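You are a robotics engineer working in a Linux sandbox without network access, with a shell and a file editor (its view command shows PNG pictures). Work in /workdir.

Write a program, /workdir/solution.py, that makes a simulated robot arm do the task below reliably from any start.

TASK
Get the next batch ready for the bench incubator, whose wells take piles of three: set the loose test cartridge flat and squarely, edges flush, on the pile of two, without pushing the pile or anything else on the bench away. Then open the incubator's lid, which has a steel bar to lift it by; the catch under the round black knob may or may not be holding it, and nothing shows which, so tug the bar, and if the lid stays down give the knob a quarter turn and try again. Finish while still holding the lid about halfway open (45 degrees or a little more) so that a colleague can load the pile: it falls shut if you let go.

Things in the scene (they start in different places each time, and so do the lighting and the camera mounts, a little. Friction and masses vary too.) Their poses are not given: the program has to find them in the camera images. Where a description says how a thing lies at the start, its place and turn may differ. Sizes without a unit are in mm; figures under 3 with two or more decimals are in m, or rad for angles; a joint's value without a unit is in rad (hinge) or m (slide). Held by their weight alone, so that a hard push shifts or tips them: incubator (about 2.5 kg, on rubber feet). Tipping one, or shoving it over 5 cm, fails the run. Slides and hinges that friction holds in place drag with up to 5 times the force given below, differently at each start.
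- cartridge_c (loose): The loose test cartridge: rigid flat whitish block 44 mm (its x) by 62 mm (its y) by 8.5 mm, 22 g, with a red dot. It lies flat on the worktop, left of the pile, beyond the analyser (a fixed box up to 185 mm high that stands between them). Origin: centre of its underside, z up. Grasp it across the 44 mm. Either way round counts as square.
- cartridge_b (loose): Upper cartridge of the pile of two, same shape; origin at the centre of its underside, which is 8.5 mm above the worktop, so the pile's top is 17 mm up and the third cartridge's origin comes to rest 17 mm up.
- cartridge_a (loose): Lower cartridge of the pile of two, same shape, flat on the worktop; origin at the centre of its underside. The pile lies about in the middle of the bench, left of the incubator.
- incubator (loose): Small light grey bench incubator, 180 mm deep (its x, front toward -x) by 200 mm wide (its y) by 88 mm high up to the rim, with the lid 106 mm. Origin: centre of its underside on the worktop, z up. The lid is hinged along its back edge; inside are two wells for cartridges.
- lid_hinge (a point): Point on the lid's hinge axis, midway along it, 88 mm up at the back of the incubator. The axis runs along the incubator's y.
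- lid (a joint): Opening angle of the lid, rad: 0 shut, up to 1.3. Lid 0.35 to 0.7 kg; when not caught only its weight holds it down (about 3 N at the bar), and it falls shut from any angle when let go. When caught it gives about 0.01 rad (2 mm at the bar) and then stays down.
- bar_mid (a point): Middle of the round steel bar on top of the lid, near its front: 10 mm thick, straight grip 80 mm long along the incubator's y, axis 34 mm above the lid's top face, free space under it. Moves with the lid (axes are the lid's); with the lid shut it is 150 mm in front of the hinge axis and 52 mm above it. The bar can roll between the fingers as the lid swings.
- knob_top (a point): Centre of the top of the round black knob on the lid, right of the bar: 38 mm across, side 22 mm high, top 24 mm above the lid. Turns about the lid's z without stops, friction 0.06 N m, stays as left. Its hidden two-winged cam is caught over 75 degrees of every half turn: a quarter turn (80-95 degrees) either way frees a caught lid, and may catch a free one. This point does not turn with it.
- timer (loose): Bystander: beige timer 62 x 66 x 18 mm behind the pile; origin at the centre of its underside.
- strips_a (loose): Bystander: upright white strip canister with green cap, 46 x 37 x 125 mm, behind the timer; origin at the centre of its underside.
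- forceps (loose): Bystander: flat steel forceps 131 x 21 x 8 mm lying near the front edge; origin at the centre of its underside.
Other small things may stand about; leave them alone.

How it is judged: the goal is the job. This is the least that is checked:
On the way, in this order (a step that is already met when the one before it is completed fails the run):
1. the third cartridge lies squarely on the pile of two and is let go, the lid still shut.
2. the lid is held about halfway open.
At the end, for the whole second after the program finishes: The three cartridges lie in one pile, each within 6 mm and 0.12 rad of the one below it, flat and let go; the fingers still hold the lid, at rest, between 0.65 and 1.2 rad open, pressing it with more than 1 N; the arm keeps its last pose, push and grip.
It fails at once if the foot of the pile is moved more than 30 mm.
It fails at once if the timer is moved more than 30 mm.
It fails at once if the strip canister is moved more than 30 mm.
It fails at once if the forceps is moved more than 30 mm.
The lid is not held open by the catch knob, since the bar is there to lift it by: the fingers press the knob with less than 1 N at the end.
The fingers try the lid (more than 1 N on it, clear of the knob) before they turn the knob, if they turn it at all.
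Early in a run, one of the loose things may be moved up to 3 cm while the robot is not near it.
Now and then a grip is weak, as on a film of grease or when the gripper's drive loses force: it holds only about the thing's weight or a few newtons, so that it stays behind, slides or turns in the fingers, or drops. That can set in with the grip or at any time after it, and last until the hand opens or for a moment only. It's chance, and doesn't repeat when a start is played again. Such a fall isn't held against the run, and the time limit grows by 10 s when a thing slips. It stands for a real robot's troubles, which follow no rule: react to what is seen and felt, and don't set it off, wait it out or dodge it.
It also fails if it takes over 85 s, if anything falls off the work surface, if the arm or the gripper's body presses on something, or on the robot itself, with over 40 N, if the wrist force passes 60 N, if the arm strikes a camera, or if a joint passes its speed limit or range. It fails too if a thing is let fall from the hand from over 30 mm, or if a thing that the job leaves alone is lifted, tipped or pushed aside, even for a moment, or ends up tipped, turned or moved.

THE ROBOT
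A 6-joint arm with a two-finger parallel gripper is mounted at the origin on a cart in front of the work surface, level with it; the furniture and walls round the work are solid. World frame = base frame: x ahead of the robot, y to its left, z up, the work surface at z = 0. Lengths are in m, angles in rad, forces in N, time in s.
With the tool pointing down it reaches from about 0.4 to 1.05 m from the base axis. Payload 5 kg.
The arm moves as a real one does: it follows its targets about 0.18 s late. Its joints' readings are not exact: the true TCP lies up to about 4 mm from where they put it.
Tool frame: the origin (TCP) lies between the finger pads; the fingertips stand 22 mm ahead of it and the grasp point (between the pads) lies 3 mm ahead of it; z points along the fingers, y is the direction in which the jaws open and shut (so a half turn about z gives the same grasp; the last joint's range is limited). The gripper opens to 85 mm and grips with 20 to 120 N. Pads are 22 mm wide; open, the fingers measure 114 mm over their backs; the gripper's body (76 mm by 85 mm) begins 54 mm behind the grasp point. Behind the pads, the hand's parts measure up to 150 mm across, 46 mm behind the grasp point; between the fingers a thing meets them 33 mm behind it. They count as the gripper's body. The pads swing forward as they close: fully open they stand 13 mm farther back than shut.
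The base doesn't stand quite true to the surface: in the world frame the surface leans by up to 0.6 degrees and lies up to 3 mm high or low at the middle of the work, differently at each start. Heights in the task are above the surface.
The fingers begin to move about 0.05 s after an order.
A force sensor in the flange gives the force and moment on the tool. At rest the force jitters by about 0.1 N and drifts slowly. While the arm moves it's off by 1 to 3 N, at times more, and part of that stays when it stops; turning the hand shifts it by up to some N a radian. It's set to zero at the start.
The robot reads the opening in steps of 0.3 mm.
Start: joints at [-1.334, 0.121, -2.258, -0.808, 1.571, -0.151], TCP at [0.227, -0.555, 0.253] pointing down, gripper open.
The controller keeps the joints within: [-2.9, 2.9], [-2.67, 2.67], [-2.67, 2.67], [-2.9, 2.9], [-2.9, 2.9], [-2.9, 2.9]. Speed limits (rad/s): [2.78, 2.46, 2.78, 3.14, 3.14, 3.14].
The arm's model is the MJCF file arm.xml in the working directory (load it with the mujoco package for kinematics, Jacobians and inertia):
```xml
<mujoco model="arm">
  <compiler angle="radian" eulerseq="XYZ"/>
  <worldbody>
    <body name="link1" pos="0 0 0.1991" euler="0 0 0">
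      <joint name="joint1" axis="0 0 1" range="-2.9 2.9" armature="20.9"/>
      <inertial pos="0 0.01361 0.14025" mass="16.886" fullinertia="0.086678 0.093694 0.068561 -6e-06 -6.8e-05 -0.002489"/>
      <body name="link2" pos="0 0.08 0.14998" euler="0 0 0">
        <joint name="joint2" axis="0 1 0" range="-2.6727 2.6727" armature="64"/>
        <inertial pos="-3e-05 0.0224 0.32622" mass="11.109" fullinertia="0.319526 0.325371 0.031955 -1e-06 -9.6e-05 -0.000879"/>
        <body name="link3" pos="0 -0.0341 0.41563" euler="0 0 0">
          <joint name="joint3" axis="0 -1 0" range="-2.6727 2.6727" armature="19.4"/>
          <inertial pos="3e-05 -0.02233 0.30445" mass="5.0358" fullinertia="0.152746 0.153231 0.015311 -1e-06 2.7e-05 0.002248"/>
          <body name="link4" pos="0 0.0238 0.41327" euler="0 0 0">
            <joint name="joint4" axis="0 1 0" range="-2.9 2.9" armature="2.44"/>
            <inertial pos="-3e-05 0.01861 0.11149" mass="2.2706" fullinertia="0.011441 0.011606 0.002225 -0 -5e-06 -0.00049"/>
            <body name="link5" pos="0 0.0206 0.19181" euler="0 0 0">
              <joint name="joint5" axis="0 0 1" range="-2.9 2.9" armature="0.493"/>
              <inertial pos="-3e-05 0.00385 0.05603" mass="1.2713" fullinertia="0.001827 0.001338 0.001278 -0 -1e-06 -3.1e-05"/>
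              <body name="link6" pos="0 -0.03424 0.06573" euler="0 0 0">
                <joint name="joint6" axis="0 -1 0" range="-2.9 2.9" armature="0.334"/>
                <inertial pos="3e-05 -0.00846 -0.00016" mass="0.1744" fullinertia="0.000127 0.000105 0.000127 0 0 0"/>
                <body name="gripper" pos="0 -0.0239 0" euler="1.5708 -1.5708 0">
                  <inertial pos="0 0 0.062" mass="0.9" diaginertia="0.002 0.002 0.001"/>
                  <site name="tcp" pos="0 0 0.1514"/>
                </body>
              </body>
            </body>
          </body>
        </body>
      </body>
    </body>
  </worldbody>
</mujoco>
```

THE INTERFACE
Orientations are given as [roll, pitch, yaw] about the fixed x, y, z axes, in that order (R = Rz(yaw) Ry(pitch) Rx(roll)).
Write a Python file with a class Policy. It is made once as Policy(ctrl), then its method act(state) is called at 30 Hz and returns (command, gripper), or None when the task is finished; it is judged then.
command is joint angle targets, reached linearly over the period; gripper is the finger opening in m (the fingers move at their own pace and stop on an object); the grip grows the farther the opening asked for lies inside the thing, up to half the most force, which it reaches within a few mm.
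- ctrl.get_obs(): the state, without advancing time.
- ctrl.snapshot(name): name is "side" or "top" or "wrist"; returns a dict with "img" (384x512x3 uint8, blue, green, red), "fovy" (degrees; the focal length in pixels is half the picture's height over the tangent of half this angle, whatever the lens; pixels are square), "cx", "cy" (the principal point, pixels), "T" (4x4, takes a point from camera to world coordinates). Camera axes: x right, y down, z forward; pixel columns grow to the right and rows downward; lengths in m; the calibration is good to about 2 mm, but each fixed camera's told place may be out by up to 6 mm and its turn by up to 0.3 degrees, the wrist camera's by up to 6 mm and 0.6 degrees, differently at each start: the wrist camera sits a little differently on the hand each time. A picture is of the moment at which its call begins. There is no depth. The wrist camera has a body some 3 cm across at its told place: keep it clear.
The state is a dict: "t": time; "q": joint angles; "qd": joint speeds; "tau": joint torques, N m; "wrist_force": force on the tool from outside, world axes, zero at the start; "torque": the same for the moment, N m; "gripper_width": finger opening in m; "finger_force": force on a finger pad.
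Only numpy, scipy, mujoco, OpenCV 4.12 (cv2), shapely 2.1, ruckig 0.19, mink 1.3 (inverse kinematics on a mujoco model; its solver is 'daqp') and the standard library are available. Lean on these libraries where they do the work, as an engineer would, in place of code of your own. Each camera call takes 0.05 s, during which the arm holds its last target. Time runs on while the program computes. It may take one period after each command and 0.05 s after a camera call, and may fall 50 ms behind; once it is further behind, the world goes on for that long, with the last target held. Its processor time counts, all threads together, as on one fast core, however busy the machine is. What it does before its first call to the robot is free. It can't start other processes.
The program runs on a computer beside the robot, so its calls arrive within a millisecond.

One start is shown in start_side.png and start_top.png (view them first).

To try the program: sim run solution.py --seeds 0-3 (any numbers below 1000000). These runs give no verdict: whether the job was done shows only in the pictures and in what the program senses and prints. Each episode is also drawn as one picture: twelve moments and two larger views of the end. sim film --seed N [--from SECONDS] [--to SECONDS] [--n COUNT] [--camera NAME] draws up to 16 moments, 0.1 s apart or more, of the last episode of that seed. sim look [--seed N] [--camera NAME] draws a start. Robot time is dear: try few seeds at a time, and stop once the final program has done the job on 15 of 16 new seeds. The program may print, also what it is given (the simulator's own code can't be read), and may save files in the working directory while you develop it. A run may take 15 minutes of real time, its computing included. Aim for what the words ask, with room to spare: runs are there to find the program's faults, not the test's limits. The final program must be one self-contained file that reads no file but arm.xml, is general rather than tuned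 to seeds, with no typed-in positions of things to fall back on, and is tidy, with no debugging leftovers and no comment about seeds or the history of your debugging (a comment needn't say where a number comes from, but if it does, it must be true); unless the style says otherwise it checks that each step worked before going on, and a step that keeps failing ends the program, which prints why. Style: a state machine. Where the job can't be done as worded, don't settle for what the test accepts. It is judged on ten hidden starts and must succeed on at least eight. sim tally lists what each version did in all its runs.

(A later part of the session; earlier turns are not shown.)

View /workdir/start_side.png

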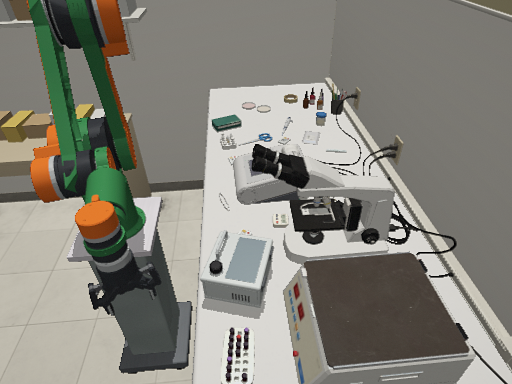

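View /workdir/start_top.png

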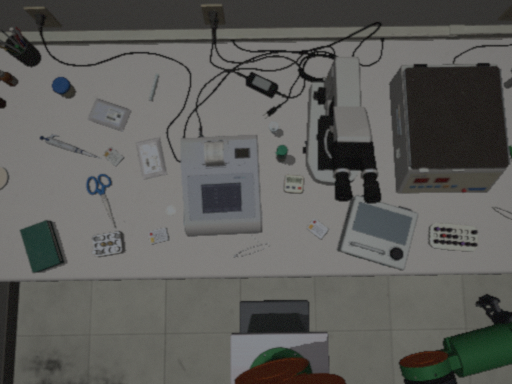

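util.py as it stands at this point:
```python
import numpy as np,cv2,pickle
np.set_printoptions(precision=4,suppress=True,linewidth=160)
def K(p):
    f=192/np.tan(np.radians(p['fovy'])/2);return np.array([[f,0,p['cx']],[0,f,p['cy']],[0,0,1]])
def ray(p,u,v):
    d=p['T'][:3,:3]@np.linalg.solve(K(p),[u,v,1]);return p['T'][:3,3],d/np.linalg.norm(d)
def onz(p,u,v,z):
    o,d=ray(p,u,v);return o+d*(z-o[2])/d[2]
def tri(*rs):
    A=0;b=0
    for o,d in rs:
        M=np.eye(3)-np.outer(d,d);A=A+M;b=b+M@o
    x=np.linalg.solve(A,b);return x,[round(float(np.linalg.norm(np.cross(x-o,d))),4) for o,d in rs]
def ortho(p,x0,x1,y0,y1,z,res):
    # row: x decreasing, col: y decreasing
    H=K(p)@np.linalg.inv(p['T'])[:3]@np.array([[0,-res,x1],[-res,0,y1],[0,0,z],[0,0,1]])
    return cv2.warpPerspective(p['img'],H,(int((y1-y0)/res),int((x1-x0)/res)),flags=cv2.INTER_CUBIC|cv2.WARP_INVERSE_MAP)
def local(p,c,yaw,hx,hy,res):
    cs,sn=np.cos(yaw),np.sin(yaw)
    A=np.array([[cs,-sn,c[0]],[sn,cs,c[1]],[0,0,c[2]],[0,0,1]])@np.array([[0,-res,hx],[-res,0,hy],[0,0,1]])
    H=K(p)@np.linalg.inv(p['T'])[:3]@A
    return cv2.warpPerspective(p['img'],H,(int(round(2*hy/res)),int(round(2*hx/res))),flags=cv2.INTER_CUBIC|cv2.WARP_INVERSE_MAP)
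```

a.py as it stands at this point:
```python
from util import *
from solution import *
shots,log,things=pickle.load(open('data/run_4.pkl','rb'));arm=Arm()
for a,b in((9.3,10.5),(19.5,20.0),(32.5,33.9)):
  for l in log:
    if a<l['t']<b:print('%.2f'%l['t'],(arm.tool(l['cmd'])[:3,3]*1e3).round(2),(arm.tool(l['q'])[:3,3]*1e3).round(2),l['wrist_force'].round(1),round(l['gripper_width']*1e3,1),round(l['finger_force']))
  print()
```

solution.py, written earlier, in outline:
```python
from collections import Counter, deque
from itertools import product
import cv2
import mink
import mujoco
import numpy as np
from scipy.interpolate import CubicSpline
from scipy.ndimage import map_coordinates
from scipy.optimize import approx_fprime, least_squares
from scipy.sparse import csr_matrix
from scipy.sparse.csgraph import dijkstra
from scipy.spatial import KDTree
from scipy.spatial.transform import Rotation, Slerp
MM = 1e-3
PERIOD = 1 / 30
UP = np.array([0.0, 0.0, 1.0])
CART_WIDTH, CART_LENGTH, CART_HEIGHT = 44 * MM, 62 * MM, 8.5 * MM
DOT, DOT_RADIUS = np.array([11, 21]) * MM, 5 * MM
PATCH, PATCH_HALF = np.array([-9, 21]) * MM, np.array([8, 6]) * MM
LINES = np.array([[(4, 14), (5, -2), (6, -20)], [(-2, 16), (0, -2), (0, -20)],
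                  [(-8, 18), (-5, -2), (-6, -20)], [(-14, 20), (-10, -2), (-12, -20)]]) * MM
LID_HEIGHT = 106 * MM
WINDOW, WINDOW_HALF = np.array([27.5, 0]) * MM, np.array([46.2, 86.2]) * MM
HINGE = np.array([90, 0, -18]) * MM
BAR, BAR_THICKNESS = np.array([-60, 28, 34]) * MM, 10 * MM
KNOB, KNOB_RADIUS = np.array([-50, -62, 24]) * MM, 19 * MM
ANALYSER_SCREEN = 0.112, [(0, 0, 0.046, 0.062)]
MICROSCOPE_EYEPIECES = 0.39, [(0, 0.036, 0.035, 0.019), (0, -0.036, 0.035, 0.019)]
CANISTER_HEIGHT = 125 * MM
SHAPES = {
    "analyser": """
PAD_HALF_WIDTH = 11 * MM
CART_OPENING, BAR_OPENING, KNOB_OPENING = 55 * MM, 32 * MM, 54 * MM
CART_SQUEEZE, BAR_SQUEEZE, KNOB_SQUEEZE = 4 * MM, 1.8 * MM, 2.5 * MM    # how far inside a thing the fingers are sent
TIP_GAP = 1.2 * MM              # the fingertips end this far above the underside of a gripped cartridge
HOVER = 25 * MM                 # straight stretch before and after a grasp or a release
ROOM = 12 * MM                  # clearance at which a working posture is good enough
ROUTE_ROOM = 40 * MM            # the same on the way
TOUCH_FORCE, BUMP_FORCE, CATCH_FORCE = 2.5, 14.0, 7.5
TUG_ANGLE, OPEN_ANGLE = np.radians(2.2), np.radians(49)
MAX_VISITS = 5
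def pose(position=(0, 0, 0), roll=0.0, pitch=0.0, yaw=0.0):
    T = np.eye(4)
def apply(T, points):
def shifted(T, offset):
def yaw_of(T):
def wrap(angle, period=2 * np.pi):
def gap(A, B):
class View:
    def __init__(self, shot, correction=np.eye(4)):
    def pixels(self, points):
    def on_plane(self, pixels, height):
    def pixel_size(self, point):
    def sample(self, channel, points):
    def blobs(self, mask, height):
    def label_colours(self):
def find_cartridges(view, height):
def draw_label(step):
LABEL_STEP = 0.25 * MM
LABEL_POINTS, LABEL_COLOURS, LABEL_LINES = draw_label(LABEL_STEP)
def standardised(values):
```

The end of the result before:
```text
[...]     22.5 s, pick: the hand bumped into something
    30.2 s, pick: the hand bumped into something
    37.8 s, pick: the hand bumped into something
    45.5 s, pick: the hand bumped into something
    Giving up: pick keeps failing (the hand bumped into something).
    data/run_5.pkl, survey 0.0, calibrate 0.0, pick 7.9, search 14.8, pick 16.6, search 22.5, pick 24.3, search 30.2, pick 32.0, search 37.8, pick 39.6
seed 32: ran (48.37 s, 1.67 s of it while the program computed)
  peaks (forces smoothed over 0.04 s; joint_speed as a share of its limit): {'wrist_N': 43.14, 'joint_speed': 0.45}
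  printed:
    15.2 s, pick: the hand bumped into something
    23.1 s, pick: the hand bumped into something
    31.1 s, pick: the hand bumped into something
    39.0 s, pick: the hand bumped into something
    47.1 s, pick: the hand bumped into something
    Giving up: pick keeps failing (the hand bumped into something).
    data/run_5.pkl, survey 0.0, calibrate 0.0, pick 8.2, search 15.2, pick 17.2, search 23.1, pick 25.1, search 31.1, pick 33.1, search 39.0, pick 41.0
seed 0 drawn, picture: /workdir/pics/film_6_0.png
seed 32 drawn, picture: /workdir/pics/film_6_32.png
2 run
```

```bash
cd /workdir; sed -i "s/'data\/run_%d.pkl'%len(os.listdir('data'))/'data\/run_%d.pkl'%(int.from_bytes(os.urandom(2)))/" dbgtail.txt; cat > a.py <<'E'
from util import *
from solution import *
shots,log,things=pickle.load(open('data/run_5.pkl','rb'));arm=Arm()
for a,b in((float(__import__('sys').argv[1]),15.3),):
  for l in log:
    if a<l['t']<b:print('%.2f'%l['t'],(arm.tool(l['cmd'])[:3,3]*1e3).round(2),(arm.tool(l['q'])[:3,3]*1e3).round(2),l['wrist_force'].round(1),round(l['gripper_width']*1e3,1),round(l['finger_force']))
E
python3 a.py 12
```

```text
12.03 [422.65 396.23  25.05] [422.66 396.21  25.98] [ 0.2 -0.3  0.2] 55.0 0
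12.07 [422.65 396.23  24.9 ] [422.7  396.22  25.88] [ 0.4 -0.5  0.1] 55.0 0
12.10 [422.65 396.23  24.75] [422.68 396.24  25.73] [ 0.2 -0.4  0.4] 55.0 0
12.13 [422.65 396.23  24.6 ] [422.68 396.24  25.56] [ 0.6 -0.3  0.5] 55.0 0
12.17 [422.65 396.23  24.45] [422.7  396.24  25.4 ] [ 0.4 -0.4  0.6] 55.0 0
12.20 [422.65 396.23  24.3 ] [422.71 396.22  25.29] [ 0.4 -0.3  0.7] 55.0 0
12.23 [422.65 396.23  24.15] [422.66 396.2   25.07] [ 0.6 -0.7  0.3] 55.0 0
12.27 [422.65 396.23  24.  ] [422.66 396.2   24.91] [ 0.4 -0.5  0.5] 55.0 0
12.30 [422.65 396.23  23.85] [422.67 396.22  24.8 ] [ 0.2 -0.6  0.2] 55.0 0
12.33 [422.65 396.23  23.7 ] [422.66 396.23  24.64] [ 0.3 -0.4  0.3] 55.0 0
12.37 [422.65 396.23  23.55] [422.63 396.2   24.43] [ 0.3 -0.5  0.2] 55.0 0
12.40 [422.65 396.23  23.4 ] [422.64 396.23  24.31] [ 0.1 -0.2  0.4] 55.0 0
12.43 [422.65 396.23  23.25] [422.66 396.21  24.17] [ 0.4 -0.2  0.2] 55.0 0
12.47 [422.65 396.23  23.1 ] [422.66 396.23  24.02] [ 0.2 -0.2  0.2] 55.0 0
12.50 [422.65 396.23  22.95] [422.67 396.23  23.86] [ 0.2 -0.1  0.1] 55.0 0
12.53 [422.65 396.23  22.8 ] [422.68 396.21  23.73] [ 0.3 -0.3 -0.1] 55.0 0
12.57 [422.65 396.23  22.65] [422.69 396.22  23.59] [ 0.1 -0.2  0.1] 55.0 0
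12.60 [422.65 396.23  22.5 ] [422.65 396.24  23.44] [ 0.3 -0.3 -0. ] 55.0 0
12.63 [422.65 396.23  22.35] [422.67 396.22  23.29] [ 0.3 -0.2 -0. ] 55.0 0
12.67 [422.65 396.23  22.2 ] [422.64 396.23  23.12] [ 0.5 -0.1  0.1] 55.0 0
12.70 [422.65 396.23  22.05] [422.64 396.24  23.  ] [ 0.4 -0.2  0.1] 55.0 0
12.73 [422.65 396.23  21.9 ] [422.64 396.22  22.81] [ 0.4 -0.2  0.2] 55.0 0
12.77 [422.65 396.23  21.75] [422.65 396.2   22.66] [0.5 0.1 0.3] 55.0 0
12.80 [422.65 396.23  21.6 ] [422.66 396.24  22.55] [0.5 0.  0.3] 55.0 0
12.83 [422.65 396.23  21.45] [422.68 396.24  22.39] [0.8 0.3 0.4] 55.0 0
12.87 [422.65 396.23  21.3 ] [422.66 396.23  22.22] [ 0.6 -0.1  0.3] 55.0 0
12.90 [422.65 396.23  21.15] [422.65 396.22  22.08] [0.5 0.2 0.1] 55.0 0
12.93 [422.65 396.23  21.  ] [422.7  396.25  21.96] [0.6 0.1 0.2] 55.0 0
12.97 [422.65 396.23  20.85] [422.63 396.24  21.78] [ 0.7 -0.   0.3] 55.0 0
13.00 [422.65 396.23  20.7 ] [422.65 396.23  21.62] [ 0.5  0.1 -0.1] 55.0 0
13.03 [422.65 396.23  20.55] [422.65 396.23  21.48] [0.5 0.2 0.2] 55.0 0
13.07 [422.65 396.23  20.4 ] [422.68 396.22  21.35] [ 0.7 -0.   0.3] 55.0 0
13.10 [422.65 396.23  20.25] [422.67 396.21  21.18] [0.5 0.1 0.3] 55.0 0
13.13 [422.65 396.23  20.1 ] [422.67 396.22  21.02] [0.7 0.  0.1] 55.0 0
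13.17 [422.65 396.23  19.95] [422.64 396.22  20.86] [ 0.7 -0.1  0.4] 55.0 0
13.20 [422.65 396.23  19.8 ] [422.66 396.21  20.73] [ 0.9 -0.   0.2] 55.0 0
13.23 [422.65 396.23  19.65] [422.67 396.23  20.61] [0.9 0.1 0.3] 55.0 0
13.27 [422.65 396.23  20.8 ] [422.71 396.26  20.5 ] [-1.  -1.3  6.8] 55.0 3
13.30 [422.65 396.23  23.64] [422.82 396.29  20.47] [-4.1 -2.9  9.6] 55.0 5
13.33 [422.65 396.23  23.64] [422.82 396.34  20.42] [-5.9 -4.4 13.7] 55.0 7
13.37 [422.65 396.23  23.64] [422.82 396.33  20.38] [-6.2 -4.6 16.1] 55.0 8
13.40 [422.65 396.23  23.64] [422.85 396.33  20.46] [-6.6 -4.7  9.2] 55.0 5
13.43 [422.65 396.23  23.64] [422.85 396.34  20.59] [ 0.9 -0.3  0.1] 55.0 0
13.47 [422.65 396.23  23.64] [422.89 396.37  20.88] [ 0.6 -0.  -0.5] 55.0 0
13.50 [422.65 396.23  23.64] [423.08 396.49  21.42] [ 0.8 -0.1 -0.4] 55.0 0
13.53 [422.65 396.23  23.64] [423.31 396.65  22.12] [ 0.6 -0.  -0.1] 55.0 0
13.57 [422.65 396.23  23.64] [423.53 396.84  22.87] [ 0.2 -0.2 -0.1] 55.0 0
13.60 [422.65 396.23  23.64] [423.69 396.93  23.53] [ 0.3  0.  -0.4] 55.0 0
13.63 [422.65 396.23  23.64] [423.78 396.98  24.  ] [0.5 0.2 0.1] 55.0 0
13.67 [422.65 396.23  23.64] [423.72 396.95  24.3 ] [ 0.3 -0.  -0.1] 55.0 0
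13.70 [422.65 396.23  23.64] [423.58 396.84  24.38] [ 0.2 -0.2 -0.3] 55.0 0
13.73 [422.65 396.23  23.64] [423.44 396.73  24.34] [ 0.4  0.  -0.3] 55.0 0
13.77 [422.65 396.23  23.64] [423.24 396.61  24.2 ] [-0.   0.  -0.5] 55.0 0
13.80 [422.65 396.23  23.64] [423.13 396.52  24.11] [ 0.2  0.  -0.5] 55.0 0
13.83 [422.65 396.23  23.64] [423.05 396.45  24.06] [ 0.2  0.1 -0.3] 53.5 0
13.87 [422.65 396.23  23.64] [422.99 396.43  24.03] [ 0.1  0.2 -0.6] 49.6 0
13.90 [422.65 396.23  23.64] [422.96 396.43  24.02] [ 0.5  0.1 -0.4] 49.0 0
13.93 [422.65 396.23  23.64] [422.93 396.44  23.99] [ 0.3 -0.2 -0.5] 49.0 0
13.97 [422.65 396.23  23.64] [422.97 396.42  24.01] [ 0.4  0.2 -0.3] 49.0 0
14.00 [422.65 396.23  23.64] [422.92 396.42  23.96] [ 0.2 -0.1 -0.5] 49.0 0
14.03 [422.65 396.23  23.64] [422.95 396.42  24.01] [ 0.3 -0.1 -0.4] 48.4 0
14.07 [422.65 396.23  23.64] [422.89 396.37  23.94] [ 0.5  0.1 -0.3] 47.5 0
14.10 [422.65 396.23  23.64] [422.88 396.39  23.93] [ 0.4 -0.3 -0.2] 46.9 0
14.13 [422.65 396.23  23.64] [422.87 396.38  23.95] [ 0.6 -0.1 -0.2] 46.0 0
14.17 [422.65 396.23  23.64] [422.86 396.34  23.93] [ 0.5  0.  -0.4] 45.1 0
14.20 [422.65 396.23  23.64] [422.83 396.32  23.89] [ 0.5  0.3 -0.3] 44.3 0
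14.23 [422.65 396.23  23.64] [422.84 396.34  23.93] [-1.9 -1.5 11. ] 43.7 10
14.27 [422.65 396.23  23.64] [422.87 396.38  23.99] [-5.3 -4.2 23.8] 43.1 26
14.30 [422.65 396.23  23.64] [422.96 396.41  24.1 ] [-6.4 -4.9 27.6] 42.8 42
14.33 [422.65 396.23  23.64] [423.02 396.47  24.22] [-6.9 -5.5 30. ] 42.2 57
14.37 [422.65 396.23  23.64] [423.04 396.47  24.23] [-6.8 -5.1 26.6] 42.2 57
14.40 [422.65 396.23  23.64] [423.06 396.48  24.25] [-6.8 -4.8 27. ] 42.2 57
14.43 [422.65 396.23  23.64] [423.02 396.48  24.21] [-7.  -4.9 26.9] 42.2 57
14.47 [422.65 396.23  23.64] [423.03 396.49  24.24] [-6.9 -4.8 26.7] 42.2 57
14.50 [422.65 396.23  23.64] [423.03 396.46  24.24] [-6.7 -4.8 26.9] 42.2 57
14.53 [422.65 396.23  23.65] [423.03 396.47  24.23] [-6.9 -5.1 26.8] 42.2 57
14.57 [422.65 396.23  23.73] [423.05 396.48  24.24] [-6.9 -4.9 26.9] 42.2 57
14.60 [422.66 396.23  23.93] [423.05 396.5   24.26] [-6.9 -4.8 26.8] 42.2 57
14.63 [422.66 396.23  24.28] [423.04 396.46  24.23] [-6.7 -4.8 27. ] 42.2 57
14.67 [422.66 396.23  24.8 ] [423.05 396.5   24.25] [-6.6 -5.1 27. ] 42.2 57
14.70 [422.67 396.24  25.47] [423.02 396.51  24.25] [-6.7 -5.  26.8] 42.2 57
14.73 [422.68 396.24  26.29] [423.04 396.48  24.24] [-6.8 -5.  25.5] 42.2 57
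14.77 [422.68 396.25  27.23] [423.05 396.48  24.28] [-4.7 -3.6 20.4] 42.2 58
14.80 [422.7  396.25  28.29] [423.   396.46  24.33] [ 0.4  0.1 14. ] 42.2 59
14.83 [422.66 396.23  23.93] [422.9  396.36  24.36] [2.  0.7 6. ] 41.9 60
14.87 [422.65 396.23  23.73] [422.69 396.22  24.44] [0.5 0.  0.6] 41.9 60
14.90 [422.65 396.23  23.65] [422.43 396.06  24.57] [ 0.3 -0.5 -0.7] 41.9 61
14.93 [422.65 396.23  23.65] [422.31 395.98  24.9 ] [ 0.3 -0.6 -0.8] 41.9 61
14.97 [422.65 396.23  23.65] [422.34 396.    25.17] [ 0.3 -0.4 -0.2] 41.9 61
15.00 [422.65 396.23  23.65] [422.44 396.08  25.3 ] [ 0.4  0.  -0.4] 41.9 61
15.03 [422.65 396.23  23.65] [422.46 396.1   25.2 ] [ 0.2 -0.1 -0.3] 41.9 61
15.07 [422.65 396.23  23.65] [422.4  396.01  24.93] [ 0.5 -0.1 -0.4] 41.9 61
15.10 [422.65 396.23  23.65] [422.21 395.92  24.48] [ 0.1 -0.2  0. ] 41.9 61
15.13 [422.65 396.23  23.65] [422.24 395.9   24.26] [-3.6 -3.3 32.5] 41.9 64
15.17 [422.65 396.23  23.65] [422.32 396.    24.26] [-7.3 -5.5 31.4] 41.9 64
15.20 [422.65 396.23  23.65] [422.38 396.05  24.27] [-8.5 -5.9 35.5] 41.9 64
15.23 [422.65 396.23  23.65] [422.28 395.97  24.04] [0.9 0.5 0.9] 43.4 20
15.27 [422.65 396.23  23.65] [422.14 395.84  23.76] [0.8 0.3 0.9] 47.8 0
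```

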